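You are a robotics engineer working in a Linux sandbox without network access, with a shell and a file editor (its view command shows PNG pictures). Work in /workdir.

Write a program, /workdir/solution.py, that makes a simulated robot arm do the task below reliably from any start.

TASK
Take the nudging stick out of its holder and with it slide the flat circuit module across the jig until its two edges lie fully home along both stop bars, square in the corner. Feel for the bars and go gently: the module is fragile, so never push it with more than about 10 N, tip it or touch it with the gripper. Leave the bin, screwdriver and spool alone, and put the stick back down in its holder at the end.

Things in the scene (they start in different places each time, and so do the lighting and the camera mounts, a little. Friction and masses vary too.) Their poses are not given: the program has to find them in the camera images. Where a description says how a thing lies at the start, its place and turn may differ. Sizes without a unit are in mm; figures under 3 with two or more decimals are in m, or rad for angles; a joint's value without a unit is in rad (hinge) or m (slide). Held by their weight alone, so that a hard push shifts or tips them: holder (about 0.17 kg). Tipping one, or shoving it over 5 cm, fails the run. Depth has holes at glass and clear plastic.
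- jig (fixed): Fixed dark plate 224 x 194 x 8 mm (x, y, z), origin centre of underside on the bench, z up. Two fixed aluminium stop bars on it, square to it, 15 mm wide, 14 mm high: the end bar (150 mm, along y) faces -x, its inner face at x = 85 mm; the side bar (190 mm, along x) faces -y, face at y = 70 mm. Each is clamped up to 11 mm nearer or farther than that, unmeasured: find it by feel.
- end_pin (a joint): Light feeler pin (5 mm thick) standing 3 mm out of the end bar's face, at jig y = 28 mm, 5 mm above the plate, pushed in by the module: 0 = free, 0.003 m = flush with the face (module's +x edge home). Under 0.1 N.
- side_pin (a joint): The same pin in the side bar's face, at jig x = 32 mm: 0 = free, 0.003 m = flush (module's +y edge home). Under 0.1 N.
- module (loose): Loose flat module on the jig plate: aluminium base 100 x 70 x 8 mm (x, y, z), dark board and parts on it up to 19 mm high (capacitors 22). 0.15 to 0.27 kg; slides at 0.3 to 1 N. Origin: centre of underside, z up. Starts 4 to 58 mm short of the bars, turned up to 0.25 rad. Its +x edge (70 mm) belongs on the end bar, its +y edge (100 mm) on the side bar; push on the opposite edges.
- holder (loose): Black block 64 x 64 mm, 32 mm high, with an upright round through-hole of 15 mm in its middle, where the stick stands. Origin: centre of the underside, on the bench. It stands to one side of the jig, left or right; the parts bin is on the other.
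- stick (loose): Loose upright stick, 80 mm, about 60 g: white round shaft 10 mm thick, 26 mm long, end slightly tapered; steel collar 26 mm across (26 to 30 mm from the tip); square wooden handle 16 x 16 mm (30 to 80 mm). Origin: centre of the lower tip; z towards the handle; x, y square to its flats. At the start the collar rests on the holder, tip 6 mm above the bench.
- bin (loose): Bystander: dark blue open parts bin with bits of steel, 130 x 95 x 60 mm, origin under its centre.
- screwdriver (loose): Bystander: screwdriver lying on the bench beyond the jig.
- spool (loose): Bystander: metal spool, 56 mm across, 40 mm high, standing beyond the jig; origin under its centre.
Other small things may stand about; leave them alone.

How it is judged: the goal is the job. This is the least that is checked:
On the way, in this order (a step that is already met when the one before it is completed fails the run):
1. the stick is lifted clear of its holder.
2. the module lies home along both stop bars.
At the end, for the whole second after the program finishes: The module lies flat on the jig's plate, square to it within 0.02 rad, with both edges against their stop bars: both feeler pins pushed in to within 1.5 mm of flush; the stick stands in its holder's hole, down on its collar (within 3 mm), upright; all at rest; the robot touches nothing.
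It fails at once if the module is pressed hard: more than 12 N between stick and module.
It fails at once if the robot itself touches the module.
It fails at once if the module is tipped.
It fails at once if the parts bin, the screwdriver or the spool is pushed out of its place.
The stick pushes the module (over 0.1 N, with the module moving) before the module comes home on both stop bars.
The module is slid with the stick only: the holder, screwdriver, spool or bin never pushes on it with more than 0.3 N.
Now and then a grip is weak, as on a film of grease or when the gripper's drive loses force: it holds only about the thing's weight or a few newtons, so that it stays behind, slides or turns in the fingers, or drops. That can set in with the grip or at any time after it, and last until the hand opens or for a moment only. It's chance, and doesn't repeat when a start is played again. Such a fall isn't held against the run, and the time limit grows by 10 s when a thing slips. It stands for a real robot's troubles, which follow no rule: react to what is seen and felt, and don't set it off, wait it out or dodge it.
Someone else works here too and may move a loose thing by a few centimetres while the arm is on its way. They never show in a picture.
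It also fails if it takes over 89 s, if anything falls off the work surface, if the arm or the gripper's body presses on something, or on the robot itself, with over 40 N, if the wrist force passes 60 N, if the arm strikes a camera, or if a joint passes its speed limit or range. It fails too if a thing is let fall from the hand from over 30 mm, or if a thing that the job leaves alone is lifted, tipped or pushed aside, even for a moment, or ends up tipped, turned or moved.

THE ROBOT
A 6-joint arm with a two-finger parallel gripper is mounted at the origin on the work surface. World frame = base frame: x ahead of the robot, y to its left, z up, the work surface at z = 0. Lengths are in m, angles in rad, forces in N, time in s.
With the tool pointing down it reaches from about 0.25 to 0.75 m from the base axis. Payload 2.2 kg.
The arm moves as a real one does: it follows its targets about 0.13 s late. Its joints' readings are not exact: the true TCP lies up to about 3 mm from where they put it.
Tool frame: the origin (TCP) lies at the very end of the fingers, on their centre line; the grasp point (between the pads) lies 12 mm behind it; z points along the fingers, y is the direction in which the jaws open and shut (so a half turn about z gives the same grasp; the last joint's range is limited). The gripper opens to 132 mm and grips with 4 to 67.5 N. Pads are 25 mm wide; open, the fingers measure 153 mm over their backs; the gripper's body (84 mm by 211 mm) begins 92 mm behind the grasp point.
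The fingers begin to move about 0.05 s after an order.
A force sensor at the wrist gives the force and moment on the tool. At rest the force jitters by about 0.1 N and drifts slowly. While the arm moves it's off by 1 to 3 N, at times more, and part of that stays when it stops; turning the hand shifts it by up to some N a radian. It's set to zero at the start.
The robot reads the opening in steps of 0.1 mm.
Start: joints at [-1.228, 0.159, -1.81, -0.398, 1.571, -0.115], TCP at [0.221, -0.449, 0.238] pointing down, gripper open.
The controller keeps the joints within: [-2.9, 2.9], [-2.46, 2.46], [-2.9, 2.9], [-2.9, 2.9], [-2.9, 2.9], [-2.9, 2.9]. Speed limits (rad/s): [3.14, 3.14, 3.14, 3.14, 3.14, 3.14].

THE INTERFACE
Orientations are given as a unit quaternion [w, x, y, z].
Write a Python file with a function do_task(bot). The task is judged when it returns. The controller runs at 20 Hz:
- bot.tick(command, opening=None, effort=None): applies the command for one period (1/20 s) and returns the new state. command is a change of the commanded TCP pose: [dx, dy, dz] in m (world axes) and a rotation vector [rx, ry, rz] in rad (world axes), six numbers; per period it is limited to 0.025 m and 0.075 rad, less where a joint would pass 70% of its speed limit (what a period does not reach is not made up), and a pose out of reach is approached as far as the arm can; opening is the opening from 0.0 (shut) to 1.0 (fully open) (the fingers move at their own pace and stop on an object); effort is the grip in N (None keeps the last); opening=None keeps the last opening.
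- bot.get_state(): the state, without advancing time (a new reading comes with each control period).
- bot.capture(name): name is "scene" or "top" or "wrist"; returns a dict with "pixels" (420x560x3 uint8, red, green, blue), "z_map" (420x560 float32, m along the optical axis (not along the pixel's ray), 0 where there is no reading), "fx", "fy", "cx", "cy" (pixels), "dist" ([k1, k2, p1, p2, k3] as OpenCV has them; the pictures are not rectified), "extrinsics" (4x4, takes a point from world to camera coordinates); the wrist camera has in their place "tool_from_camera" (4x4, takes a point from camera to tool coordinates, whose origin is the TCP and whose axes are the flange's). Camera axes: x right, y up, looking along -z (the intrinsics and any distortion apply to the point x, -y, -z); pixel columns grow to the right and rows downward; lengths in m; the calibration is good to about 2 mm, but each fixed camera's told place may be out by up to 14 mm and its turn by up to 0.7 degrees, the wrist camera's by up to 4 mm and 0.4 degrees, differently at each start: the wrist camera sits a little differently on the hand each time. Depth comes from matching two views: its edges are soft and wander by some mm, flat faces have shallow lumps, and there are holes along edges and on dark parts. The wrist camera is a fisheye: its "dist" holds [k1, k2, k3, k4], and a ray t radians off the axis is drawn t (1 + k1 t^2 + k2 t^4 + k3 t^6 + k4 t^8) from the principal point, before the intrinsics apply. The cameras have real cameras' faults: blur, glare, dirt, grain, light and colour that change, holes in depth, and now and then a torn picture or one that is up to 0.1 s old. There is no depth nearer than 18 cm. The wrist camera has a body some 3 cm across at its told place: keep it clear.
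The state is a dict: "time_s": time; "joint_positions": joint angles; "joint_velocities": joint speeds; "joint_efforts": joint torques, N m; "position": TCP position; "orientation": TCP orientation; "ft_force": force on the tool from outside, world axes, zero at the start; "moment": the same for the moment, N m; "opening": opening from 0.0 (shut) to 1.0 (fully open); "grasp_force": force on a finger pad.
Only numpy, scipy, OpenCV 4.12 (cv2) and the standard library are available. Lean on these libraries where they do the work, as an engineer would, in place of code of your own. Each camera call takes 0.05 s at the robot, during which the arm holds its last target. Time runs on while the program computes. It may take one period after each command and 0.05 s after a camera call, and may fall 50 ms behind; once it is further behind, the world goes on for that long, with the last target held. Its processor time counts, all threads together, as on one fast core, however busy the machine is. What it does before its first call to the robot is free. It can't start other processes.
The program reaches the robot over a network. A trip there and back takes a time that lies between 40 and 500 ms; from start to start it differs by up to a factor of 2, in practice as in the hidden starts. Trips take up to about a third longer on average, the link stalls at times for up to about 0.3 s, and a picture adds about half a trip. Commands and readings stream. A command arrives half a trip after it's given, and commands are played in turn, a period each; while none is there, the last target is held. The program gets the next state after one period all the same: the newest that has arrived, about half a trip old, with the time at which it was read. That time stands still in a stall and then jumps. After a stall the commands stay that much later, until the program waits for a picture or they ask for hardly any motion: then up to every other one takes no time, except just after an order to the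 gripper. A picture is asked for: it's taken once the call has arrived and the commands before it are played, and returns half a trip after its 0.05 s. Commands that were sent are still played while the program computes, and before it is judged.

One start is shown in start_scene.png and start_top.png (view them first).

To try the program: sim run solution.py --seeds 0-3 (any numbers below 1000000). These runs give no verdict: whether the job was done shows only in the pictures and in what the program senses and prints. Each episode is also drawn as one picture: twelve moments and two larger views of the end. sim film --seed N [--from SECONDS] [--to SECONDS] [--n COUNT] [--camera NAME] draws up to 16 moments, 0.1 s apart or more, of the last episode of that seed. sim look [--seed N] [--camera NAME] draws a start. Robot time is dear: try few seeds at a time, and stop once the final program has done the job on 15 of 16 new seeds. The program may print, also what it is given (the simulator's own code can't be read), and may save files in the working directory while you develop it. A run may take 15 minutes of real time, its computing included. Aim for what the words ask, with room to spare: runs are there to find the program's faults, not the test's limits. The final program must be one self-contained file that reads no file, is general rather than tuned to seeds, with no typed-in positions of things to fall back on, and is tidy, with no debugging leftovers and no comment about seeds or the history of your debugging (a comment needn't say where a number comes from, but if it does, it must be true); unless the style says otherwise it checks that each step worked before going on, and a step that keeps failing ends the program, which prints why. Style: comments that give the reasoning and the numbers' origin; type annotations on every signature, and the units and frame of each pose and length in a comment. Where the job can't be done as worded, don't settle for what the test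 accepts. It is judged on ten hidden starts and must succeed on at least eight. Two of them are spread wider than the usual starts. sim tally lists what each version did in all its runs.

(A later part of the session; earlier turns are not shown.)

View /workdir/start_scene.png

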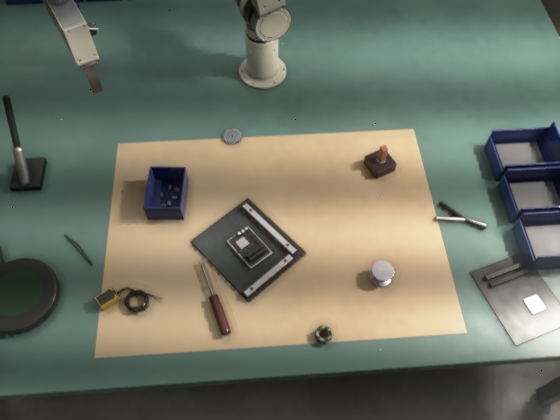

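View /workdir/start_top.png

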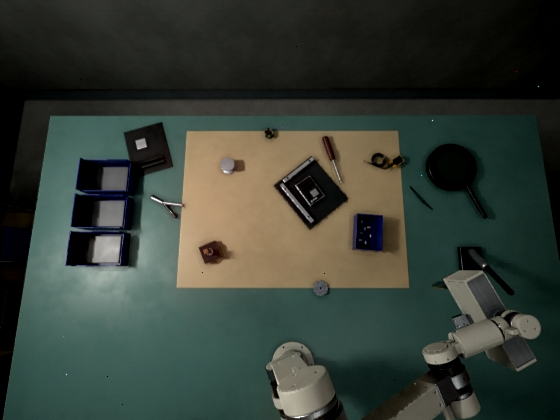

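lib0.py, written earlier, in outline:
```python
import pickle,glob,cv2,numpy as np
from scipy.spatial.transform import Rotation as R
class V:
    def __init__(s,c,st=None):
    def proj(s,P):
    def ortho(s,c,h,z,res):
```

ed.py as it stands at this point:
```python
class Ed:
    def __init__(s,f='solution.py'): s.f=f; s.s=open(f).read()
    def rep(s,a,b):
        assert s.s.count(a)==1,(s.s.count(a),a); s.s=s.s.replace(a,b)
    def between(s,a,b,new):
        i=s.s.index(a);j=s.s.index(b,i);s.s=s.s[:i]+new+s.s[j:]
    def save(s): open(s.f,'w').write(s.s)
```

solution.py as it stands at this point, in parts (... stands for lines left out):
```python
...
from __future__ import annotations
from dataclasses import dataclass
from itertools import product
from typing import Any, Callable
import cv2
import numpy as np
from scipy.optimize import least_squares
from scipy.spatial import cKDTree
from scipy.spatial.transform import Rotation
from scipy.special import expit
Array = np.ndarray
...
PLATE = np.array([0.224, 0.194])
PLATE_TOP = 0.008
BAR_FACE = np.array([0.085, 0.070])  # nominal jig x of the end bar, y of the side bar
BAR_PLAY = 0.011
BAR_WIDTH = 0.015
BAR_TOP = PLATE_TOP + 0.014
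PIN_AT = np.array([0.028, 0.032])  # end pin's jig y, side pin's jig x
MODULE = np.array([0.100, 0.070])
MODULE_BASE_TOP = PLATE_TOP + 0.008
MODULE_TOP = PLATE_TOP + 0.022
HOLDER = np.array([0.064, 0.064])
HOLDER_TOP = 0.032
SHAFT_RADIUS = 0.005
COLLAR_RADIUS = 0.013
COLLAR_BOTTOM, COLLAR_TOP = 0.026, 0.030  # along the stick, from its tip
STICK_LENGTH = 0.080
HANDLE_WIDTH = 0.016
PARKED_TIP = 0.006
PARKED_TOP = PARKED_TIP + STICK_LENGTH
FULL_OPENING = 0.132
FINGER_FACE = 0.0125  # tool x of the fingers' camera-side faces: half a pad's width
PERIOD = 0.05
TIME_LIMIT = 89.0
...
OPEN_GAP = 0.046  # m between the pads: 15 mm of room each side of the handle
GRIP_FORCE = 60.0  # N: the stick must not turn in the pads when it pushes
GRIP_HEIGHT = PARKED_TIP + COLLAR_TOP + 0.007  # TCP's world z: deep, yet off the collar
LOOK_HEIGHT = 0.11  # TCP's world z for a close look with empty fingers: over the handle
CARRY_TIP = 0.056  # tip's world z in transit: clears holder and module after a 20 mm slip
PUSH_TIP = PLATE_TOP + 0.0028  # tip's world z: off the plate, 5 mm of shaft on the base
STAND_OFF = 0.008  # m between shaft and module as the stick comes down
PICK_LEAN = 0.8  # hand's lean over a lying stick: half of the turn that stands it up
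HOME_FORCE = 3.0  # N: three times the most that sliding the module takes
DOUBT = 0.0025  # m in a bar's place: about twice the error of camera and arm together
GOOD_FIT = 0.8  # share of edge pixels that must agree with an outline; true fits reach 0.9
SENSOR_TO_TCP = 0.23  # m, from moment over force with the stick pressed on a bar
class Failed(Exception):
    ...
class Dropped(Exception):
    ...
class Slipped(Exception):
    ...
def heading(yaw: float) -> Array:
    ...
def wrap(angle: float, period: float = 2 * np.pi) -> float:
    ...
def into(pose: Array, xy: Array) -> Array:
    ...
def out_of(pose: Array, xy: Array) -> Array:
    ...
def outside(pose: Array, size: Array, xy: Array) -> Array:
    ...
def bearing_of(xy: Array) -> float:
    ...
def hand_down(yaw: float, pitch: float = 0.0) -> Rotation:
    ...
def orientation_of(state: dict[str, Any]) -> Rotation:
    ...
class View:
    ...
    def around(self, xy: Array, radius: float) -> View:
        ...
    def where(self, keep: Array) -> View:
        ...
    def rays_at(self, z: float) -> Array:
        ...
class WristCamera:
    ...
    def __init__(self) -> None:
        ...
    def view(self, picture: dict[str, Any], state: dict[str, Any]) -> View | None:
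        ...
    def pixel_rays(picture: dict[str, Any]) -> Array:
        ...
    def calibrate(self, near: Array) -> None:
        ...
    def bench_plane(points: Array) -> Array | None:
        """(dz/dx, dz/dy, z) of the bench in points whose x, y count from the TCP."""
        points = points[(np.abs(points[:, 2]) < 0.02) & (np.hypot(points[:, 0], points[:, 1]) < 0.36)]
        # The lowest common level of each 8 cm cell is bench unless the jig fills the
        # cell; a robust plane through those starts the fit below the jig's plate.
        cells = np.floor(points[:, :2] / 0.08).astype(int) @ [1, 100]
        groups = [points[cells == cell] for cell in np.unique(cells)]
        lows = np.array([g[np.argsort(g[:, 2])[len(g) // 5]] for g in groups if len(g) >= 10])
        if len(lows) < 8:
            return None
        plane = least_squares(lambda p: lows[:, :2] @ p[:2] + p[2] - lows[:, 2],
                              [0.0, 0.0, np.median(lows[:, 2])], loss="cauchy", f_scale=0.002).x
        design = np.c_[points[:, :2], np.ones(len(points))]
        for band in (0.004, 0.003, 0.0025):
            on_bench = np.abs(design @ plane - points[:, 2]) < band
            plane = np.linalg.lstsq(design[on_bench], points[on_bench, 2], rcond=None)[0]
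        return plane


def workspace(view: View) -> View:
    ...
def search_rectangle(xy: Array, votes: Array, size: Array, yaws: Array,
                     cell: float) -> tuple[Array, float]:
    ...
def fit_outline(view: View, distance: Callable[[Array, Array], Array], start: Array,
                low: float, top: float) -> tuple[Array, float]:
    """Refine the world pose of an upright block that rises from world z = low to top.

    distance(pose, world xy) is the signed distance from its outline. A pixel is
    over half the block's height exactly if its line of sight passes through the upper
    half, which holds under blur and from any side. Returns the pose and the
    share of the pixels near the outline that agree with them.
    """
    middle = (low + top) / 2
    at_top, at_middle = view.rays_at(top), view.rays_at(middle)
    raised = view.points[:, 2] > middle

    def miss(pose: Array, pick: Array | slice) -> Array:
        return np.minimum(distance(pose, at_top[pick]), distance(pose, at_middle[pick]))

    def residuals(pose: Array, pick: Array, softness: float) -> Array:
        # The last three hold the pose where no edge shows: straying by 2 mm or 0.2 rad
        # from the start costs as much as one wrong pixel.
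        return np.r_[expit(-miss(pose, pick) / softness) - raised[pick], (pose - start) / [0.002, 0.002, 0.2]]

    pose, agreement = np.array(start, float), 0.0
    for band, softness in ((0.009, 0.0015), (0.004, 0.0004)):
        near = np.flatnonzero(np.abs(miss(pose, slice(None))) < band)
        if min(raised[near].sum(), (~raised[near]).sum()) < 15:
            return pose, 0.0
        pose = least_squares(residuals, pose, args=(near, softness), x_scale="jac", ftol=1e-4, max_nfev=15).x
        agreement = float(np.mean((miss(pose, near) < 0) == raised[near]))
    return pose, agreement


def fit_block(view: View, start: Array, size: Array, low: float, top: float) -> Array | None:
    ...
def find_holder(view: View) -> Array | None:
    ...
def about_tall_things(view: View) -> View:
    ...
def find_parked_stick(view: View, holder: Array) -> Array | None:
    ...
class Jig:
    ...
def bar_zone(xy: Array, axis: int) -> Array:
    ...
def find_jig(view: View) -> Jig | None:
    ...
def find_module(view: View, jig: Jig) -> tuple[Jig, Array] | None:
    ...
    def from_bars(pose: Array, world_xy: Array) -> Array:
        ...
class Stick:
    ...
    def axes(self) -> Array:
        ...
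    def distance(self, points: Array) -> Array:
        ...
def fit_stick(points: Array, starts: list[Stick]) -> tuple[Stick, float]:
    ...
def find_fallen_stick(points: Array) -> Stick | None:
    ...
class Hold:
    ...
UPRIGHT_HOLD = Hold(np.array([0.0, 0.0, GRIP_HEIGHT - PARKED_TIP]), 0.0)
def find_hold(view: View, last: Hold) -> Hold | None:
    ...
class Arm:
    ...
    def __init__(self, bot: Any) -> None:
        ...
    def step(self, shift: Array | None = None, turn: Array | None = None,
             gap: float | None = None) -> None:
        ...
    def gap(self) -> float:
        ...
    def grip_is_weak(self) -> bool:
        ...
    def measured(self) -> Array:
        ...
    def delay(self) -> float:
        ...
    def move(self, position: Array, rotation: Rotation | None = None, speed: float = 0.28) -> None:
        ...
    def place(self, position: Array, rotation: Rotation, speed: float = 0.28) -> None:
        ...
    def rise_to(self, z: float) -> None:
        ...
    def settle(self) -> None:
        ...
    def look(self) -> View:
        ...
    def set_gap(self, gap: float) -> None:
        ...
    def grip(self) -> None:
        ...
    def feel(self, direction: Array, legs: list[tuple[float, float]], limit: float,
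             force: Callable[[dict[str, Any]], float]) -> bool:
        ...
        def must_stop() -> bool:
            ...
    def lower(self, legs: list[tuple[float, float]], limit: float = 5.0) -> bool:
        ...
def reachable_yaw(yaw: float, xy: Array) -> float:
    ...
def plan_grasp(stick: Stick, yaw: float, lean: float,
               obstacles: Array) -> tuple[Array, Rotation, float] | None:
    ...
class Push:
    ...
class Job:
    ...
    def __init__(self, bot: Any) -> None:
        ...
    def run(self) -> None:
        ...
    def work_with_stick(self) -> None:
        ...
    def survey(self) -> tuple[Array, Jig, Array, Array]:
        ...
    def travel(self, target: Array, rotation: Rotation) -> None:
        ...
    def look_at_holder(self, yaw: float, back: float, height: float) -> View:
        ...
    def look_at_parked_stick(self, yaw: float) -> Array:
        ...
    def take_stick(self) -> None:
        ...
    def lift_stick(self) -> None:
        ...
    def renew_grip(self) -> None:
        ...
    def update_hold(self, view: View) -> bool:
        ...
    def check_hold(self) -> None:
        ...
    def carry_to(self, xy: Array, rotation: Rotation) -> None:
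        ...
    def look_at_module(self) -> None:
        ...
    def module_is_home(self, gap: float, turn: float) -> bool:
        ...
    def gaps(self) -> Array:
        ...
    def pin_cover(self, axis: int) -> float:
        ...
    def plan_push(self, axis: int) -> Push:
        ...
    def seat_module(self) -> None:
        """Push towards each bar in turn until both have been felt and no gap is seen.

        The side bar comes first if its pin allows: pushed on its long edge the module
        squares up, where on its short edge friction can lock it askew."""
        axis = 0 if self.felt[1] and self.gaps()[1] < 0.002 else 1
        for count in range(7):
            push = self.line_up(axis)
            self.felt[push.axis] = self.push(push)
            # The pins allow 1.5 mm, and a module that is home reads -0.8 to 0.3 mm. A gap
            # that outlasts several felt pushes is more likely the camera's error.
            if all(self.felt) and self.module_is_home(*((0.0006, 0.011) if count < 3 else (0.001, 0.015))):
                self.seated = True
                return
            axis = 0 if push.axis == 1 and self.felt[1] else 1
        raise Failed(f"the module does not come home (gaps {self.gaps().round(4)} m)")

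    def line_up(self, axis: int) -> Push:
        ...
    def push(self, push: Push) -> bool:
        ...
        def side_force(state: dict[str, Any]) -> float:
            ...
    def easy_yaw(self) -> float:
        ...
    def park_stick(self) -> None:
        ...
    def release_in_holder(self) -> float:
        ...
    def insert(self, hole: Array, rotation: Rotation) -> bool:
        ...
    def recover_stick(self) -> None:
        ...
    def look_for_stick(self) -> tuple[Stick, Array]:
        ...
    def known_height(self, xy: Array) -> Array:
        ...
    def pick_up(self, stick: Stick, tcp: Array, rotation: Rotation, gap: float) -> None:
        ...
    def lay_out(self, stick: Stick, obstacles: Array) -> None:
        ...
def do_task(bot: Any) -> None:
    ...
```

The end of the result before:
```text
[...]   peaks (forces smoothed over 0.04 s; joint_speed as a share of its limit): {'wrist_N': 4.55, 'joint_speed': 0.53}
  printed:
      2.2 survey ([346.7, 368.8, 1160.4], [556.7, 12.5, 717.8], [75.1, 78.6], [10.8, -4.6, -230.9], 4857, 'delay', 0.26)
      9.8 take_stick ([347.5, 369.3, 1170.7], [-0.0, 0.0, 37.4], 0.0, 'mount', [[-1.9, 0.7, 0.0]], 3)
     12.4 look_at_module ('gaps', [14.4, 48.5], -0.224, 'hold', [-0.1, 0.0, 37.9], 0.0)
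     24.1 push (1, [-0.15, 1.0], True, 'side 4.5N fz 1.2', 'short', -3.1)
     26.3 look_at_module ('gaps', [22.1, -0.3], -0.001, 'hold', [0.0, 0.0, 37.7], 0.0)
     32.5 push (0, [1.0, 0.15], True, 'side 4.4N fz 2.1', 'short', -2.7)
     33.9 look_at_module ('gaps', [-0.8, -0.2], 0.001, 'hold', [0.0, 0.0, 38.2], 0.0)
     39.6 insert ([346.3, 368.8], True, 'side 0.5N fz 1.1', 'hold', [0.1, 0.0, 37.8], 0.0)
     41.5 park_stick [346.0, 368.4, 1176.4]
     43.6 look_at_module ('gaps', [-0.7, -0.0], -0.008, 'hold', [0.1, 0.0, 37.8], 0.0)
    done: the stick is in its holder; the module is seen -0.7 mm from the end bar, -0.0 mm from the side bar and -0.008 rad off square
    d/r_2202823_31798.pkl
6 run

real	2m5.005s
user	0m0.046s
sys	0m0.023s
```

```bash
cd /workdir; cat > t7.py <<'E'
import pickle,glob,sys,numpy as np,cv2
from solution import *
from lib0 import V
from scipy.ndimage import map_coordinates,gaussian_filter1d as gf
from scipy.stats import theilslopes
ims=[]
for f in sorted(glob.glob('d/r_2202*')):
    log,caps=pickle.load(open(f,'rb'));cam=WristCamera();jig=None;out=[]
    for t,c,s in caps:
        v=cam.view(c,s)
        if jig is None:w=workspace(v);jig=find_module(w,find_jig(w))[0];continue
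        if t!='look_at_module':continue
        jig,m=find_module(v,jig);g=jig.faces-MODULE/2-m[:2]
        if g[1]>.002:continue
        # camera pose as the View has it
        W=V(c,s);idx=(c['z_map'].ravel()>0)&(abs(cam.rays[:,:2])<1.75).all(1)
        A=(cam.rays[idx]*c['z_map'].ravel()[idx,None]*[1,-1,-1])[::50];B=v.points[::50]
        Rm=Rotation.align_vectors(B-B.mean(0),A-A.mean(0))[0];W.T[:3,:3]=Rm.as_matrix();W.T[:3,3]=B.mean(0)-Rm.apply(A.mean(0))
        gray=c['pixels'].astype('f4').mean(2)
        def strip(xs,ys,z):
            X,Y=np.meshgrid(xs,ys);uv=W.proj(np.dstack([out_of(jig.pose,np.dstack([X,Y])),X*0+z]));return map_coordinates(gray,[uv[...,1],uv[...,0]],order=3)
        d=np.arange(-.004,.004,.0001)
        xs=m[0]+np.arange(-.04,.04,.002);y0=m[1]-.033;yr=y0+d[strip(xs,y0+d,.016).argmax(0)]
        ys=m[1]+np.arange(-.026,.026,.002);x0=m[0]-.048;xr=x0+d[strip(x0+d,ys,.016).argmax(1)]
        xb=np.arange(-.07,.07,.002);yb=jig.faces[1]+.015+d[np.gradient(strip(xb,jig.faces[1]+.015+d,.022),axis=0).argmin(0)]
        ye=np.arange(-.06,.04,.002);xe=jig.faces[0]+.015+d[np.gradient(strip(jig.faces[0]+.015+d,ye,.022),axis=1).argmin(1)]
        out.append('[depth g %.1f %.1f th %.3f | colour th %.3f bar-rim x %.1f y %.1f]'%(*g*1e3,m[2],theilslopes(yr,xs)[0]-theilslopes(yb,xb)[0],(np.median(xe)-np.median(xr))*1e3,(np.median(yb)-np.median(yr))*1e3))
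    print(f[4:11],*out,sep='\n   ')
    ims.append(cv2.normalize(strip(np.arange(-.04,.115,.0003),np.arange(.1,-.025,-.0003),.018),None,0,255,cv2.NORM_MINMAX).astype('u1'))
cv2.imwrite('m.png',np.vstack([np.hstack(ims[:3]),np.hstack(ims[3:6])]))
E
python3 t7.py
```

View /workdir/m.png

```text
2202165
   [depth g 35.3 -0.8 th -0.004 | colour th 0.002 bar-rim x 145.4 y 84.3]
   [depth g -0.3 0.2 th 0.000 | colour th 0.001 bar-rim x 112.3 y 85.3]
   [depth g -0.6 0.0 th -0.011 | colour th -0.002 bar-rim x 112.2 y 85.7]
2202173
   [depth g 37.4 0.1 th -0.001 | colour th 0.002 bar-rim x 147.8 y 85.1]
   [depth g -0.2 0.3 th 0.002 | colour th -0.008 bar-rim x 112.3 y 85.3]
   [depth g -0.4 0.2 th -0.007 | colour th 0.004 bar-rim x 112.5 y 86.2]
2202178
   [depth g 29.4 0.2 th -0.000 | colour th -0.013 bar-rim x 141.6 y 84.4]
   [depth g -0.8 0.1 th -0.009 | colour th 0.002 bar-rim x 111.7 y 84.9]
   [depth g -1.0 0.5 th -0.012 | colour th -0.007 bar-rim x 109.9 y 85.5]
2202210
   [depth g 28.6 -0.6 th 0.002 | colour th 0.001 bar-rim x 139.1 y 83.8]
   [depth g -0.8 0.2 th -0.004 | colour th 0.002 bar-rim x 112.7 y 85.2]
   [depth g -0.7 0.1 th -0.004 | colour th -0.001 bar-rim x 112.5 y 85.5]
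2202739
   [depth g 23.4 -0.0 th 0.005 | colour th 0.006 bar-rim x 136.2 y 83.9]
   [depth g -0.7 0.4 th -0.008 | colour th 0.004 bar-rim x 112.5 y 85.7]
   [depth g -0.8 0.5 th 0.000 | colour th 0.003 bar-rim x 112.5 y 86.3]
2202823
   [depth g 22.1 -0.3 th -0.001 | colour th -0.003 bar-rim x 136.3 y 83.1]
   [depth g -0.8 -0.2 th 0.001 | colour th -0.010 bar-rim x 112.0 y 82.3]
   [depth g -0.7 -0.0 th -0.008 | colour th -0.006 bar-rim x 112.4 y 82.3]
```

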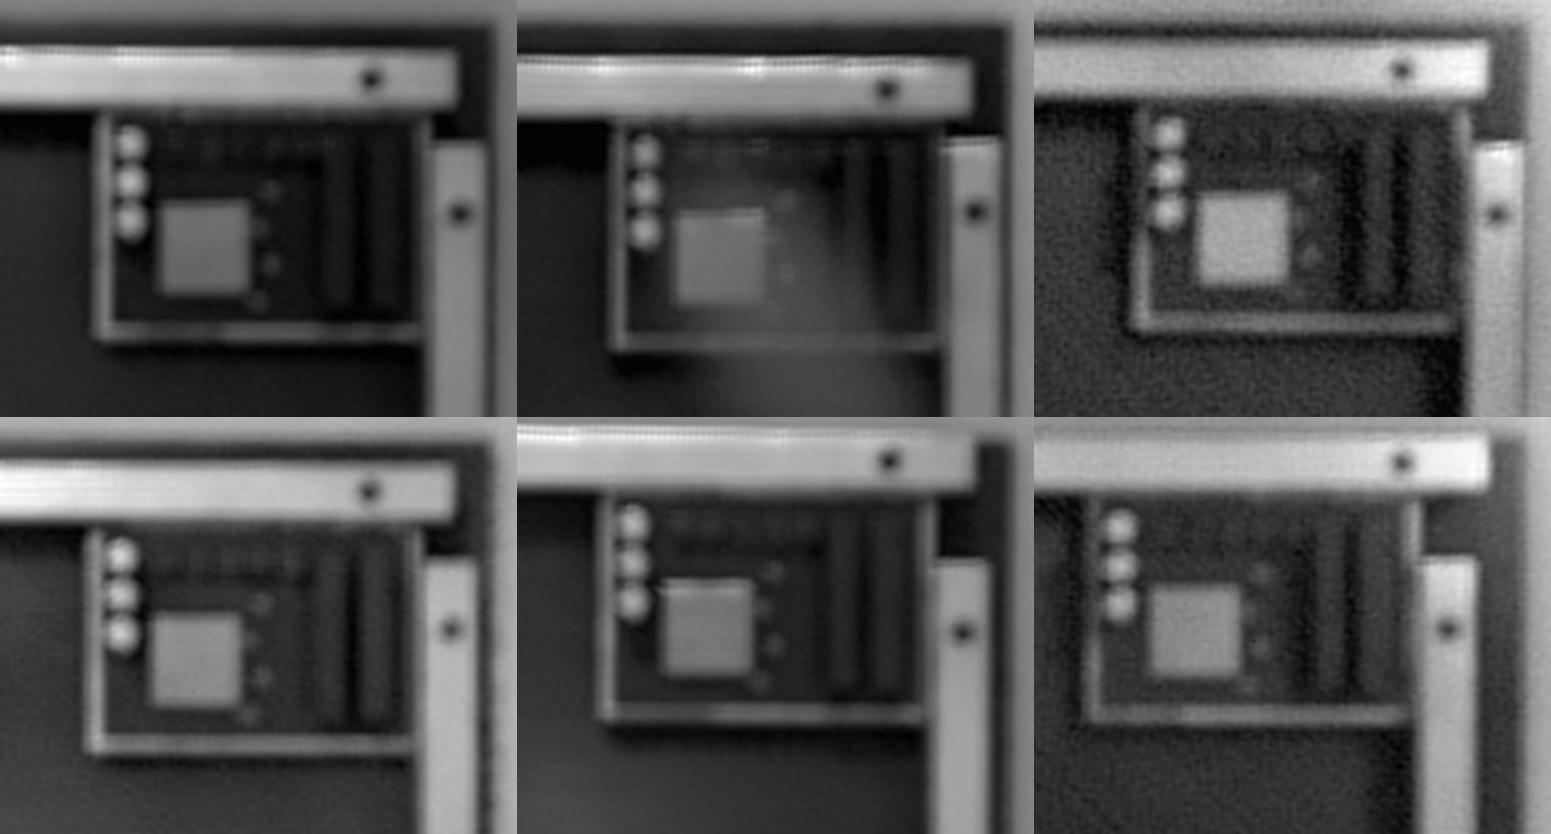

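```bash
cd /workdir; cat > inj_x.py <<'E'

_sm=Job.seat_module
def _seat(s):
    _sm(s)
    for a in (1,0):
        s.look_at_module();s.push(s.line_up(a));s.module_is_home(1,1)
    s.look_at_module()
Job.seat_module=_seat
E
mkdir -p old; mv d/r_2202* old/; python3 mkdev.py inj_x.py; sim run dev.py --seeds 31,33,34 | grep -e push -e seed; sed -i "s#d/r_2202\*#d/r_22[0-9][3-9]*#; s/^cv2.imwrite.*//; s#glob.glob('d/r_22\[0-9\]\[3-9\]\*'))#glob.glob('d/r_*'))[-3:]#" t7.py; python3 t7.py
```

```text
seed 31: ran (55.77 s, 1.18 s of it while the program computed)
     18.4 push (1, [0.0, 1.0], True, 'side 5.3N fz 1.0', 'short', -1.8)
     27.2 push (0, [1.0, 0.15], True, 'side 5.1N fz 1.5', 'short', -1.8)
     35.2 push (1, [0.15, 1.0], True, 'side 5.0N fz 1.6', 'short', -1.3)
     43.4 push (0, [1.0, 0.15], True, 'side 5.0N fz 2.1', 'short', -1.8)
seed 33: ran (61.71 s, 0.79 s of it while the program computed)
     15.5 push (0, [1.0, 0.0], False, 'side 0.9N fz 1.8', 'short', 32.6)
     25.0 push (1, [0.0, 1.0], True, 'side 3.9N fz 1.0', 'short', -2.0)
     33.2 push (0, [1.0, 0.15], True, 'side 4.4N fz 2.1', 'short', -2.0)
     41.3 push (1, [0.15, 1.0], True, 'side 4.6N fz 0.7', 'short', -1.6)
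     49.4 push (0, [1.0, 0.15], True, 'side 4.5N fz 1.7', 'short', -2.2)
seed 34: ran (56.46 s, 0.82 s of it while the program computed)
     19.9 push (1, [0.0, 1.0], True, 'side 4.2N fz 1.5', 'short', -2.0)
     27.8 push (0, [1.0, 0.15], True, 'side 4.8N fz 1.1', 'short', -2.1)
     35.8 push (1, [0.15, 1.0], True, 'side 4.5N fz 1.3', 'short', -1.2)
     43.9 push (0, [1.0, 0.15], True, 'side 5.1N fz 1.7', 'short', -2.1)
seed 31 drawn, picture: /workdir/pics/film_50_31.png
seed 33 drawn, picture: /workdir/pics/film_50_33.png
seed 34 drawn, picture: /workdir/pics/film_50_34.png
2203827
   [depth g 37.2 -0.7 th -0.006 | colour th 0.000 bar-rim x 147.6 y 84.8]
   [depth g -0.2 0.3 th 0.002 | colour th -0.011 bar-rim x 112.4 y 85.2]
   [depth g -0.3 0.2 th -0.000 | colour th -0.008 bar-rim x 112.4 y 85.7]
   [depth g 0.2 0.1 th 0.002 | colour th -0.004 bar-rim x 113.0 y 84.6]
   [depth g -0.3 0.3 th 0.001 | colour th -0.009 bar-rim x 112.4 y 85.6]
   [depth g -0.4 0.2 th 0.004 | colour th -0.003 bar-rim x 112.3 y 85.7]
   [depth g -0.0 -0.1 th 0.007 | colour th 0.000 bar-rim x 110.9 y 85.2]
   [depth g -0.5 0.1 th 0.001 | colour th -0.006 bar-rim x 112.4 y 85.8]
   [depth g -0.3 0.3 th -0.000 | colour th -0.004 bar-rim x 112.4 y 85.5]
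   [depth g -0.4 0.4 th -0.000 | colour th -0.002 bar-rim x 112.5 y 86.1]
2203848
   [depth g 23.8 -0.5 th -0.004 | colour th 0.007 bar-rim x 136.5 y 83.7]
   [depth g -0.5 -0.0 th -0.011 | colour th -0.001 bar-rim x 112.8 y 85.7]
   [depth g -0.4 0.1 th -0.002 | colour th 0.001 bar-rim x 112.8 y 85.8]
   [depth g 0.2 0.8 th 0.003 | colour th -0.004 bar-rim x 112.8 y 84.4]
   [depth g -0.8 0.6 th -0.009 | colour th 0.001 bar-rim x 112.6 y 86.0]
   [depth g -0.4 0.1 th -0.003 | colour th 0.004 bar-rim x 112.9 y 85.9]
   [depth g -0.6 -0.6 th -0.003 | colour th 0.007 bar-rim x 113.6 y 84.5]
   [depth g -0.8 0.2 th -0.006 | colour th 0.006 bar-rim x 112.6 y 85.8]
   [depth g -0.5 -0.1 th -0.000 | colour th 0.003 bar-rim x 112.7 y 85.8]
   [depth g -0.3 0.3 th -0.007 | colour th -0.001 bar-rim x 112.6 y 86.0]
2203889
   [depth g 28.0 0.0 th -0.003 | colour th 0.006 bar-rim x 138.7 y 83.8]
   [depth g -0.8 0.1 th -0.006 | colour th -0.000 bar-rim x 112.6 y 85.4]
   [depth g -0.9 0.2 th -0.009 | colour th -0.000 bar-rim x 112.6 y 85.3]
   [depth g -0.9 -0.2 th -0.000 | colour th -0.008 bar-rim x 113.3 y 83.4]
   [depth g -0.6 0.2 th -0.002 | colour th -0.003 bar-rim x 112.7 y 85.3]
   [depth g -0.6 0.2 th -0.009 | colour th 0.001 bar-rim x 112.7 y 85.3]
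   [depth g -0.6 -0.1 th 0.006 | colour th 0.005 bar-rim x 111.8 y 84.0]
   [depth g -0.7 -0.1 th 0.003 | colour th -0.002 bar-rim x 112.6 y 85.1]
   [depth g -0.8 0.1 th -0.006 | colour th -0.003 bar-rim x 112.7 y 85.3]
   [depth g -0.8 0.3 th -0.013 | colour th -0.002 bar-rim x 112.6 y 85.5]
```

```bash
cd /workdir; python3 - <<'E'
from ed import Ed
e=Ed()
e.rep("reads -0.8 to 0.3 mm. A gap","reads -1 to 0.6 mm. A gap")
e.rep("(0.0006, 0.011) if count < 3","(0.0007, 0.012) if count < 3")
e.rep("            # The pins allow 1.5 mm, and a module that is home","            # The pins allow 1.5 mm, and a module that is home")
e.rep('''        # The lowest common level of each 8 cm cell is bench unless the jig fills the
''','''        # The lower fifth of each 8 cm cell's points is bench unless the jig fills the
''')
e.rep("that agree with them.","that agree with it.")
e.save()
E
sed -i 's/p\[2\]<0.095/p[2]<0.1/' inj_drop.py; (echo; echo "_MODES=['jig','bench']"; cat inj_drop.py) > inj.py; python3 mkdev.py inj.py; time sim run dev.py --seeds 36-39 | grep -v -e drawn -e WEAK -e look_at_module| cut -c1-200
```

```text
seed 36: ran (69.58 s, 0.65 s of it while the program computed)
  peaks (forces smoothed over 0.04 s; joint_speed as a share of its limit): {'wrist_N': 5.62, 'joint_speed': 0.54}
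  printed:
      2.2 survey ([390.2, -361.7, 250.6], [542.6, 95.4, 6125.1], [88.5, 61.3], [3.2, 6.0, -104.3], 4617, 'delay', 0.26)
      9.3 take_stick ([391.4, -362.0, 260.9], [-0.1, 0.0, 37.6], 0.0, 'mount', [[0.8, 1.4, 0.0]], 3)
    INJECT drop bench 9.975 1.14
    the stick is not in the hand: looking for it
     14.8 look_for_stick ([430.8, -246.5, 14.9], np.float64(0.97), np.float64(1.66))
     20.9 pick_up ([457.8, -207.1, 13.4], 0.034, 'side 3.8N fz 1.8', [34.4, 0.0, 33.2], 0.864, 15.5)
     30.7 insert ([390.9, -360.7], True, 'side 3.9N fz 5.1', 'hold', [38.1, -0.0, 34.0], np.float64(0.858))
     38.7 take_stick ([391.1, -360.2, 260.0], [-0.6, 0.0, 35.5], 0.0, 'mount', [[0.7, 1.4, 0.0]], 6)
     47.2 push (1, [0.0, 1.0], True, 'side 4.6N fz 1.6', 'short', -1.6)
     56.0 push (0, [1.0, 0.15], True, 'side 4.5N fz 0.9', 'short', -1.8)
     63.5 insert ([390.9, -359.1], True, 'side 0.5N fz 1.1', 'hold', [-0.5, 0.0, 35.2], 0.0)
     65.5 park_stick [390.9, -358.8, 262.9]
    done: the stick is in its holder; the module is seen -0.3 mm from the end bar, 0.2 mm from the side bar and 0.002 rad off square
    d/r_2204872_9280.pkl
seed 37: ran (46.51 s, 0.69 s of it while the program computed)
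  peaks (forces smoothed over 0.04 s; joint_speed as a share of its limit): {'wrist_N': 5.52, 'joint_speed': 0.42}
  printed:
      2.2 survey ([516.2, -302.4, -194.8], [482.3, -98.2, 321.7], [80.3, 61.3], [-6.5, -9.4, -152.6], 4821, 'delay', 0.26)
     10.0 take_stick ([517.9, -302.3, 1378.9], [0.1, 0.0, 38.1], 0.0, 'mount', [[-0.7, -0.7, 0.0]], 3)
     16.9 push (0, [1.0, 0.0], False, 'side 0.8N fz 1.2', 'short', 25.8)
     26.4 push (1, [0.0, 1.0], True, 'side 4.2N fz 1.3', 'short', -1.7)
     35.0 push (0, [1.0, 0.15], True, 'side 5.6N fz 1.7', 'short', -2.4)
     41.6 insert ([517.4, -301.1], True, 'side 0.5N fz 0.8', 'hold', [0.0, 0.0, 37.7], 0.0)
     43.4 park_stick [517.7, -301.3, 1377.3]
    done: the stick is in its holder; the module is seen -0.4 mm from the end bar, 0.1 mm from the side bar and -0.008 rad off square
    d/r_2204647_9281.pkl
seed 38: ran (82.48 s, 1.14 s of it while the program computed)
  peaks (forces smoothed over 0.04 s; joint_speed as a share of its limit): {'wrist_N': 4.86, 'joint_speed': 0.4}
  printed:
      2.2 survey ([435.9, 247.1, 316.7], [631.7, -87.2, 211.7], [92.2, 70.4], [3.7, 1.9, 5.1], 4481, 'delay', 0.24)
      9.2 take_stick ([435.5, 246.8, 327.2], [0.2, 0.0, 37.2], 0.0, 'mount', [[-1.7, 0.7, 0.0]], 3)
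    the grip is weak or has slipped: renewing it in the holder
     17.1 insert ([434.3, 246.4], True, 'side 0.6N fz 1.3', 'hold', [0.2, 0.0, 37.5], 0.0)
    the stick is not in the hand: looking for it
     21.5 look_for_stick ([436.4, 245.6, 5.6], np.float64(0.12), np.float64(-0.04))
     27.2 take_stick ([434.1, 246.8, 326.6], [0.0, 0.0, 38.1], 0.0, 'mount', [[-1.8, 0.7, 0.0]], 6)
    INJECT drop jig 35.0417 2.36
    the stick is not in the hand: looking for it
     38.4 look_for_stick ([633.5, -96.4, 7.2], np.float64(0.19), np.float64(0.07))
     43.4 pick_up ([636.8, -95.8, 49.1], 0.034, 'side 0.7N fz 0.3', [-3.4, -0.0, 41.9], -0.07, 15.6)
     48.7 insert ([432.2, 245.3], True, 'side 0.6N fz 1.3', 'hold', [1.9, 0.0, 41.8], 0.0)
     55.7 take_stick ([432.0, 245.4, 325.9], [0.9, 0.0, 37.5], 0.0, 'mount', [[-1.7, 0.7, 0.0]], 9)
     62.8 push (1, [0.0, 1.0], True, 'side 4.6N fz 1.5', 'short', -2.9)
     71.8 push (0, [1.0, 0.15], True, 'side 4.6N fz 2.1', 'short', -1.6)
     79.0 insert ([430.6, 245.3], True, 'side 0.6N fz 1.4', 'hold', [0.9, 0.0, 37.8], 0.0)
     80.8 park_stick [430.6, 244.9, 327.1]
    done: the stick is in its holder; the module is seen -0.6 mm from the end bar, 0.1 mm from the side bar and -0.005 rad off square
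    d/r_2205134_9283.pkl
seed 39: ran (77.92 s, 0.64 s of it while the program computed)
  peaks (forces smoothed over 0.04 s; joint_speed as a share of its limit): {'wrist_N': 4.32, 'joint_speed': 0.69}
  printed:
      2.2 survey ([497.0, -278.1, 1181.7], [597.1, 105.5, 5968.8], [85.5, 72.7], [-8.1, -8.1, -5.6], 4632, 'delay', 0.21)
      9.0 take_stick ([497.8, -277.8, 1187.9], [0.4, 0.0, 37.4], 0.0, 'mount', [[1.4, 1.7, 0.0]], 3)
     17.6 push (1, [0.0, 1.0], True, 'side 4.1N fz 1.0', 'short', -2.0)
    the grip is weak or has slipped: renewing it in the holder
     25.6 insert ([497.1, -276.7], True, 'side 0.6N fz 0.7', 'hold', [0.8, 0.0, 37.2], 0.0)
    INJECT drop jig 36.125 2.19
    the stick is not in the hand: looking for it
     40.1 look_for_stick ([576.5, 167.1, 22.8], np.float64(2.81), np.float64(1.67))
     45.3 pick_up ([512.6, 189.4, 19.1], 0.034, 'side 3.8N fz 0.9', [49.8, -0.0, 46.0], 0.869, 15.0)
     53.6 insert ([495.7, -274.9], True, 'side 4.1N fz 1.3', 'hold', [52.0, 0.0, 48.5], np.float64(0.86))
     61.2 take_stick ([495.4, -275.1, 1190.9], [-0.3, 0.0, 36.1], 0.0, 'mount', [[1.3, 1.6, 0.0]], 6)
     67.5 push (0, [1.0, 0.15], True, 'side 4.6N fz 1.4', 'short', -1.4)
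     74.5 insert ([495.1, -273.3], True, 'side 0.6N fz 1.7', 'hold', [-0.4, 0.0, 35.9], 0.0)
     76.3 park_stick [495.0, -273.3, 1189.5]
    done: the stick is in its holder; the module is seen -0.3 mm from the end bar, 0.0 mm from the side bar and -0.003 rad off square
    d/r_2204984_9282.pkl
4 run

real	1m45.267s
user	0m0.052s
sys	0m0.009s
```

```bash
cd /workdir; python3 - <<'E'
import pickle,numpy as np
log,_=pickle.load(open('d/r_2205134_9283.pkl','rb'))
for t,c,s in log:
    if 16.9<s['time_s']<20:print(t,round(s['time_s'],2),(s['position']*1e3).round(1),s['ft_force'].round(1),round(s['opening']*132,1),round(s['grasp_force'],1))
print([(round(s['time_s'],1),round(s['grasp_force'],1)) for t,c,s in log if 8<s['time_s']<17][::12])
E
```

```text
insert 16.91 [433.8 246.1  47. ] [ 0.7 -0.1 -0.3] 15.8 18.2
insert 16.96 [433.9 246.1  46.7] [ 0.5  0.  -0.1] 15.8 18.2
insert 17.01 [433.9 246.1  46.3] [ 0.3  0.4 -0.3] 15.8 18.2
insert 17.05 [433.8 246.1  45.9] [ 0.3  0.3 -0.2] 15.8 18.2
insert 17.05 [433.8 246.1  45.9] [ 0.3  0.3 -0.2] 15.8 18.2
insert 17.05 [433.8 246.1  45.9] [ 0.3  0.3 -0.2] 15.8 18.2
insert 17.05 [433.8 246.1  45.9] [ 0.3  0.3 -0.2] 15.8 18.2
 17.05 [433.8 246.1  45.9] [ 0.3  0.3 -0.2] 15.8 18.2
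 17.05 [433.8 246.1  45.9] [ 0.3  0.3 -0.2] 15.8 18.2
 17.37 [433.8 246.1  45.2] [ 0.3  0.2 -0.4] 15.8 18.2
 17.41 [433.8 246.1  45.2] [ 0.2  0.2 -0.5] 15.8 18.2
 17.46 [433.8 246.1  45.2] [0.5 0.  0.2] 16.2 0.0
 17.51 [433.8 246.1  45.2] [0.2 0.2 0. ] 23.7 0.0
 17.56 [433.8 246.1  45.2] [0.3 0.  0.2] 35.4 0.0
 17.61 [433.8 246.1  45.3] [0.4 0.1 0.2] 42.3 0.0
 17.66 [433.8 246.1  45.3] [ 0.4 -0.   0.3] 44.7 0.0
 17.71 [433.8 246.1  45.3] [ 0.2 -0.   0.1] 45.5 0.0
 17.77 [433.8 246.1  45.2] [0.3 0.1 0.3] 45.8 0.0
 17.81 [433.8 246.1  45.2] [0.1 0.1 0.3] 45.9 0.0
 17.86 [433.8 246.1  45.3] [ 0.2 -0.   0.3] 45.9 0.0
 17.91 [433.8 246.1  45.3] [0.5 0.1 0.3] 46.0 0.0
 17.96 [433.8 246.1  45.3] [ 0.3  0.  -0.1] 46.0 0.0
 18.01 [433.8 246.1  45.3] [0.2 0.1 0.3] 46.0 0.0
 18.06 [433.8 246.1  45.3] [ 0.1 -0.1  0.2] 46.0 0.0
 18.11 [433.9 246.1  45.1] [0.3 0.1 0.2] 46.0 0.0
 18.16 [433.9 246.1  44.9] [ 0.2  0.1 -0.1] 46.0 0.0
 18.21 [433.8 246.1  44.7] [ 0.3 -0.2  0.3] 46.0 0.0
 18.25 [433.8 246.1  44.7] [ 0.3 -0.   0.2] 46.0 0.0
 18.29 [433.8 246.1  44.7] [0.3 0.  0.2] 46.0 0.0
 18.36 [433.8 246.1  44.6] [ 0.  -0.2  0.4] 38.2 0.0
 18.41 [433.8 246.1  44.7] [ 0.2 -0.   0.2] 26.5 0.0
 18.46 [433.8 246.1  44.7] [-0.   0.2  0.3] 15.6 60.1
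 18.51 [433.8 246.1  44.7] [ 0.5 -0.   0.7] 15.6 60.0
 18.56 [433.8 246.1  44.7] [ 0.3 -0.   0.6] 15.6 60.0
 18.61 [433.8 246.1  44.7] [0.2 0.  0.5] 15.6 60.0
 18.66 [433.8 246.1  44.6] [0.  0.1 0.2] 15.8 25.3
 18.72 [433.8 246.1  44.7] [-0.   0.4  0.3] 15.9 3.4
 18.75 [433.8 246.1  44.7] [-0.1  0.1  0.2] 15.9 1.6
 18.81 [433.8 246.1  44.7] [0.  0.2 0.2] 15.9 1.3
 18.86 [433.7 246.1  44.6] [0.3 0.4 0.7] 15.9 1.2
 18.92 [432.5 245.6  44.7] [-0.1  0.2 -0.2] 15.9 1.2
 18.96 [431.5 245.2  45.8] [ 0.2  0.5 -0.8] 15.9 1.2
 19.02 [430.6 244.8  48.7] [-0.4  0.1 -0. ] 15.9 1.2
 19.06 [430.8 244.9  51.9] [ 0.5 -0.4 -0.5] 15.9 1.2
 19.12 [431.7 245.2  57.1] [ 0.2 -0.3 -0.6] 15.9 1.2
 19.16 [432.4 245.5  61.1] [ 0.1 -0.8 -0.6] 15.9 1.2
 19.21 [433.  245.8  65.7] [-0.2 -0.  -0.2] 15.9 1.2
 19.26 [433.4 245.9  70.1] [ 0.2 -0.4 -0.1] 15.9 1.2
 19.31 [433.6 246.   74.3] [ 0.1  0.1 -0.1] 15.9 1.2
 19.36 [433.7 246.1  78.3] [-0.   0.3 -0.1] 15.9 1.2
 19.42 [433.8 246.1  82.7] [ 0.3 -0.1 -0.6] 15.9 1.2
 19.46 [433.9 246.2  85.5] [ 0.4 -0.1 -0.4] 15.6 0.8
 19.51 [434.  246.2  88.5] [0.7 0.1 0.3] 6.2 0.0
 19.56 [434.1 246.3  91. ] [0.3 0.2 0.1] 2.2 0.0
 19.61 [434.2 246.3  92.9] [-0.3 -0.3 -0.1] 0.8 0.0
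 19.66 [434.2 246.3  94.2] [ 0.4 -0.1 -0. ] 0.8 0.0
 19.72 [434.1 246.3  94.8] [ 0.  -0.2  0.1] 10.0 0.0
 19.76 [434.  246.2  94.9] [ 0.1 -0.4  0.2] 20.0 0.0
 19.81 [433.9 246.2  94.8] [ 0.5 -0.6 -0.1] 33.3 0.0
 19.86 [433.8 246.2  94.8] [ 0.3 -0.3  0.1] 41.6 0.0
 19.91 [433.8 246.1  94.7] [ 0.1 -0.3  0. ] 44.4 0.0
 19.96 [433.8 246.1  94.8] [ 0.3 -0.3 -0.1] 45.4 0.0
[(8.0, 60.0), (8.6, 60.0), (9.4, 60.0), (10.0, 18.2), (10.6, 18.2), (11.2, 18.2), (12.1, 18.2), (12.7, 18.2), (13.3, 18.2), (14.0, 18.2), (14.6, 18.2), (15.2, 18.2), (15.8, 18.2), (16.4, 18.2)]
```

```bash
cd /workdir; python3 - <<'E'
import ast
t=ast.parse(open('solution.py').read())
for n in ast.walk(t):
    if isinstance(n,ast.FunctionDef):
        if n.returns is None or any(a.annotation is None and a.arg!='self' for a in n.args.args):print('unannotated',n.name)
s=open('solution.py').read()
names=[n.name for n in ast.walk(t) if isinstance(n,(ast.FunctionDef,ast.ClassDef))]+[x.id for n in t.body if isinstance(n,ast.Assign) for x in n.targets if isinstance(x,ast.Name)]
print('unused',[n for n in names if s.count(n)<2], max(map(len,s.splitlines())),len(s.splitlines()))
E
sim run solution.py --seeds 1000-1007; sim run solution.py --seeds 1008-1015
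```

```text
unused ['do_task'] 118 1205
seed 1000: ran (49.83 s, 0.58 s of it while the program computed)
  peaks (forces smoothed over 0.04 s; joint_speed as a share of its limit): {'wrist_N': 4.47, 'joint_speed': 0.51}
  printed:
    done: the stick is in its holder; the module is seen -0.1 mm from the end bar, 0.1 mm from the side bar and -0.001 rad off square
seed 1001: ran (39.57 s, 0.45 s of it while the program computed)
  peaks (forces smoothed over 0.04 s; joint_speed as a share of its limit): {'wrist_N': 5.11, 'joint_speed': 0.53}
  printed:
    done: the stick is in its holder; the module is seen -0.7 mm from the end bar, 0.0 mm from the side bar and -0.008 rad off square
seed 1002: ran (45.66 s, 0.52 s of it while the program computed)
  peaks (forces smoothed over 0.04 s; joint_speed as a share of its limit): {'wrist_N': 4.55, 'joint_speed': 0.52}
  printed:
    done: the stick is in its holder; the module is seen -0.9 mm from the end bar, -0.1 mm from the side bar and -0.006 rad off square
seed 1003: ran (39.86 s, 0.44 s of it while the program computed)
  peaks (forces smoothed over 0.04 s; joint_speed as a share of its limit): {'wrist_N': 5.15, 'joint_speed': 0.41}
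  printed:
    done: the stick is in its holder; the module is seen -0.8 mm from the end bar, 0.2 mm from the side bar and -0.015 rad off square
seed 1004: ran (55.53 s, 0.64 s of it while the program computed)
  peaks (forces smoothed over 0.04 s; joint_speed as a share of its limit): {'wrist_N': 4.38, 'joint_speed': 0.51}
  printed:
    the stick is not in the hand: looking for it
    done: the stick is in its holder; the module is seen -0.6 mm from the end bar, 0.1 mm from the side bar and 0.003 rad off square
seed 1005: ran (42.73 s, 0.48 s of it while the program computed)
  peaks (forces smoothed over 0.04 s; joint_speed as a share of its limit): {'wrist_N': 5.81, 'joint_speed': 0.42}
  printed:
    done: the stick is in its holder; the module is seen -1.0 mm from the end bar, -0.2 mm from the side bar and -0.006 rad off square
seed 1006: ran (45.25 s, 0.49 s of it while the program computed)
  peaks (forces smoothed over 0.04 s; joint_speed as a share of its limit): {'wrist_N': 4.58, 'joint_speed': 0.5}
  printed:
    done: the stick is in its holder; the module is seen -0.3 mm from the end bar, -0.2 mm from the side bar and 0.004 rad off square
seed 1007: ran (38.58 s, 0.36 s of it while the program computed)
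  peaks (forces smoothed over 0.04 s; joint_speed as a share of its limit): {'wrist_N': 5.06, 'joint_speed': 0.39}
  printed:
    done: the stick is in its holder; the module is seen -0.3 mm from the end bar, -0.3 mm from the side bar and -0.006 rad off square
seed 1000 drawn, picture: /workdir/pics/film_62_1000.png
seed 1001 drawn, picture: /workdir/pics/film_62_1001.png
seed 1002 drawn, picture: /workdir/pics/film_62_1002.png
seed 1003 drawn, picture: /workdir/pics/film_62_1003.png
seed 1004 drawn, picture: /workdir/pics/film_62_1004.png
seed 1005 drawn, picture: /workdir/pics/film_62_1005.png
seed 1006 drawn, picture: /workdir/pics/film_62_1006.png
seed 1007 drawn, picture: /workdir/pics/film_62_1007.png
8 run
seed 1008: ran (38.8 s, 0.38 s of it while the program computed)
  peaks (forces smoothed over 0.04 s; joint_speed as a share of its limit): {'wrist_N': 4.23, 'joint_speed': 0.42}
  printed:
    done: the stick is in its holder; the module is seen -0.9 mm from the end bar, 0.2 mm from the side bar and -0.008 rad off square
seed 1009: ran (39.13 s, 0.45 s of it while the program computed)
  peaks (forces smoothed over 0.04 s; joint_speed as a share of its limit): {'wrist_N': 5.22, 'joint_speed': 0.4}
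  printed:
    done: the stick is in its holder; the module is seen -0.7 mm from the end bar, 0.3 mm from the side bar and -0.013 rad off square
seed 1010: ran (48.59 s, 0.53 s of it while the program computed)
  peaks (forces smoothed over 0.04 s; joint_speed as a share of its limit): {'wrist_N': 6.22, 'joint_speed': 0.42}
  printed:
    done: the stick is in its holder; the module is seen -0.6 mm from the end bar, 0.0 mm from the side bar and -0.013 rad off square
seed 1011: ran (39.51 s, 0.51 s of it while the program computed)
  peaks (forces smoothed over 0.04 s; joint_speed as a share of its limit): {'wrist_N': 4.86, 'joint_speed': 0.39}
  printed:
    done: the stick is in its holder; the module is seen -0.3 mm from the end bar, 0.1 mm from the side bar and -0.001 rad off square
seed 1012: ran (45.66 s, 0.4 s of it while the program computed)
  peaks (forces smoothed over 0.04 s; joint_speed as a share of its limit): {'wrist_N': 5.25, 'joint_speed': 0.43}
  printed:
    the grip is weak or has slipped: renewing it in the holder
    done: the stick is in its holder; the module is seen -0.5 mm from the end bar, 0.1 mm from the side bar and 0.002 rad off square
seed 1013: ran (40.49 s, 0.55 s of it while the program computed)
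  peaks (forces smoothed over 0.04 s; joint_speed as a share of its limit): {'wrist_N': 4.66, 'joint_speed': 0.4}
  printed:
    done: the stick is in its holder; the module is seen -0.9 mm from the end bar, 0.1 mm from the side bar and -0.005 rad off square
seed 1014: ran (40.01 s, 0.48 s of it while the program computed)
  peaks (forces smoothed over 0.04 s; joint_speed as a share of its limit): {'wrist_N': 4.56, 'joint_speed': 0.51}
  printed:
    done: the stick is in its holder; the module is seen -0.5 mm from the end bar, 0.2 mm from the side bar and -0.001 rad off square
seed 1015: ran (36.5 s, 0.47 s of it while the program computed)
  peaks (forces smoothed over 0.04 s; joint_speed as a share of its limit): {'wrist_N': 4.36, 'joint_speed': 0.38}
  printed:
    done: the stick is in its holder; the module is seen -0.5 mm from the end bar, 0.3 mm from the side bar and -0.008 rad off square
seed 1008 drawn, picture: /workdir/pics/film_70_1008.png
seed 1009 drawn, picture: /workdir/pics/film_70_1009.png
seed 1010 drawn, picture: /workdir/pics/film_70_1010.png
seed 1011 drawn, picture: /workdir/pics/film_70_1011.png
seed 1012 drawn, picture: /workdir/pics/film_70_1012.png
seed 1013 drawn, picture: /workdir/pics/film_70_1013.png
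seed 1014 drawn, picture: /workdir/pics/film_70_1014.png
seed 1015 drawn, picture: /workdir/pics/film_70_1015.png
8 run
```

```bash
cd /workdir; python3 -c "
import cv2,numpy as np
a=cv2.imread('pics/film_62_1004.png');b=cv2.imread('pics/film_62_1003.png')
cv2.imwrite('m.png',np.vstack([a,b[675:]]))"; sim tally | tail -30
```

View /workdir/m.png

```text
versions 1-3: 5 runs
version 4, dev.py: 6 runs, on seeds 1-2,4-7; peak wrist force 5 N, highest fall 0 mm, largest shift of a thing to be left alone 0 mm
version 5, dev.py: 8 runs, on seeds 5-6,8-13; peak wrist force 5 N, highest fall 0 mm, largest shift of a thing to be left alone 0 mm
version 6, dev.py: 4 runs, on seeds 14-17; peak wrist force 5 N, highest fall 0 mm, largest shift of a thing to be left alone 0 mm
version 7, dev.py: 4 runs, on seeds 18-21; peak wrist force 7 N, highest fall 16 mm, largest shift of a thing to be left alone 0 mm
version 8, dev.py: 4 runs, on seeds 22-25; peak wrist force 6 N, highest fall 3 mm, largest shift of a thing to be left alone 0 mm
version 9, dev.py: 4 runs, on seeds 26-29; peak wrist force 62 N, highest fall 0 mm, largest shift of a thing to be left alone 0 mm
version 10, dev.py: 4 runs, on seeds 26-29; peak wrist force 14 N, highest fall 0 mm, largest shift of a thing to be left alone 0 mm
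version 11, dev.py: 2 runs, on seeds 24,28; peak wrist force 16 N, highest fall 0 mm, largest shift of a thing to be left alone 0 mm
version 12, dev.py: 6 runs, on seeds 30-35; peak wrist force 5 N, highest fall 0 mm, largest shift of a thing to be left alone 0 mm
version 13, dev.py: 3 runs, on seeds 31,33-34; peak wrist force 5 N, highest fall 0 mm, largest shift of a thing to be left alone 0 mm
version 14, dev.py: 4 runs, on seeds 36-39; peak wrist force 6 N, highest fall 10 mm, largest shift of a thing to be left alone 0 mm
version 15, solution.py as it stands: 16 runs, on seeds 1000-1015; peak wrist force 6 N, highest fall 0 mm, largest shift of a thing to be left alone 0 mm
```

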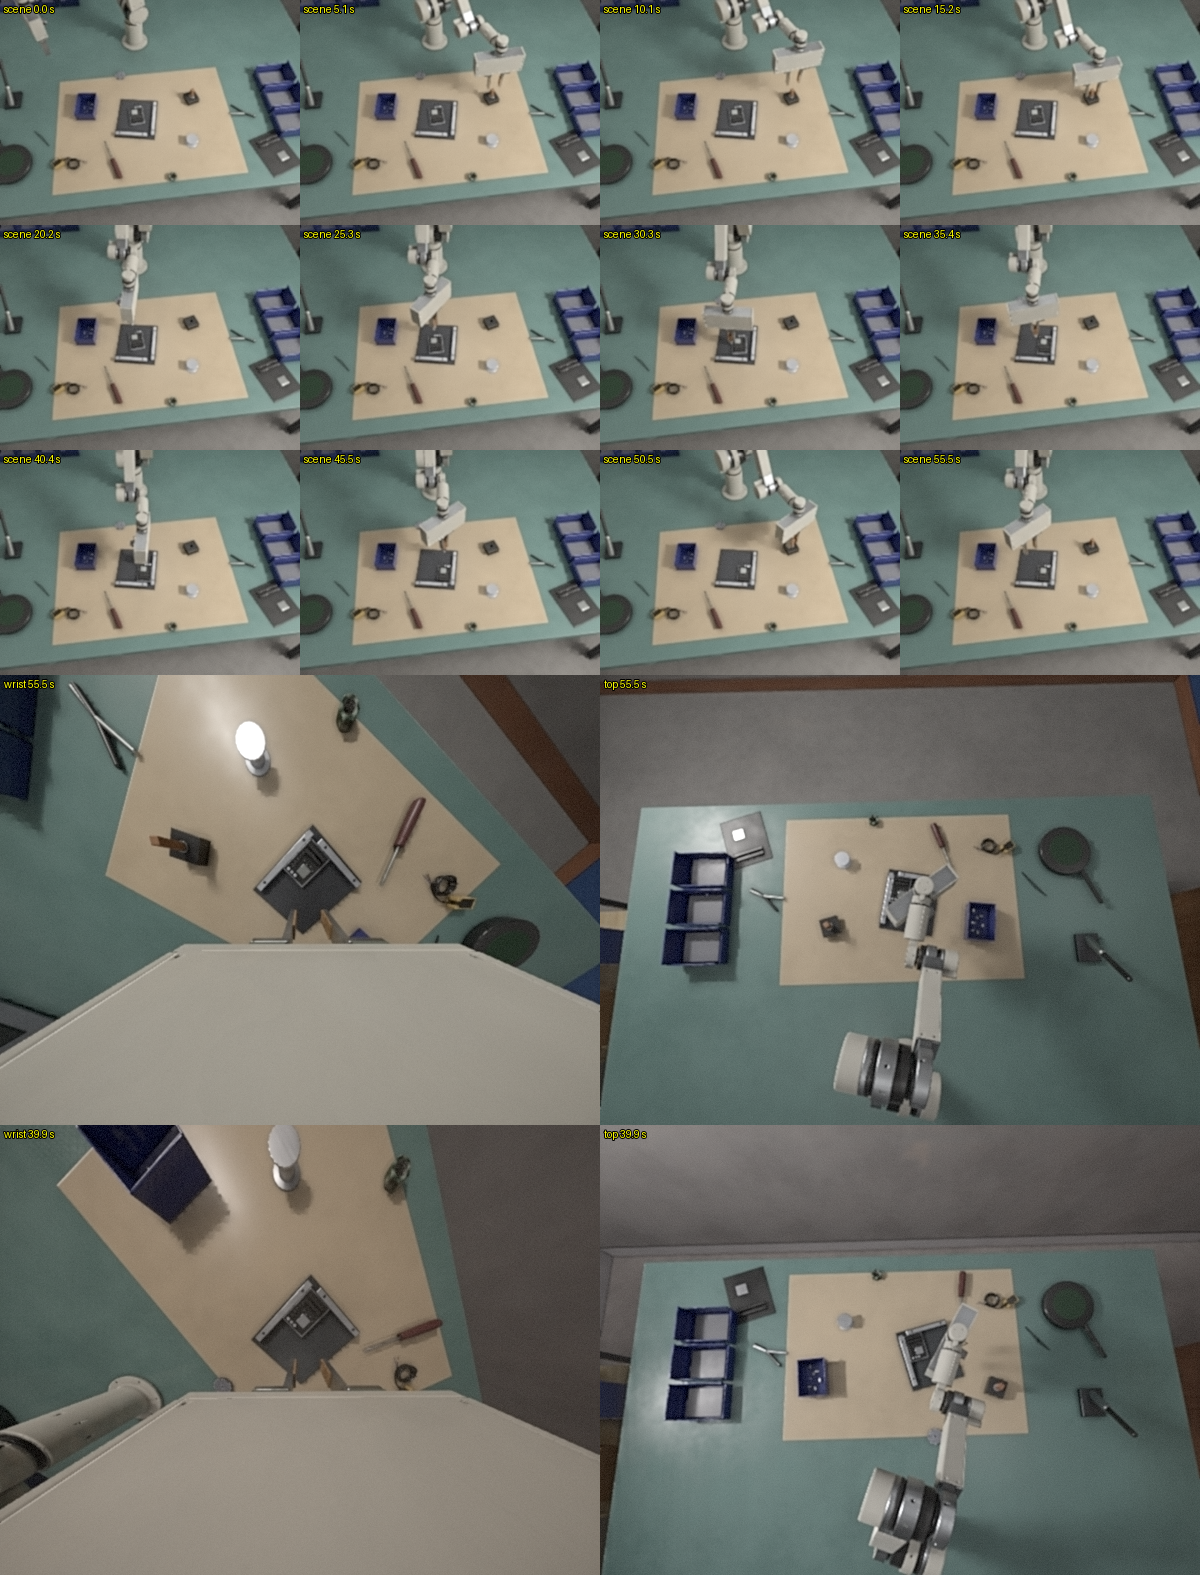

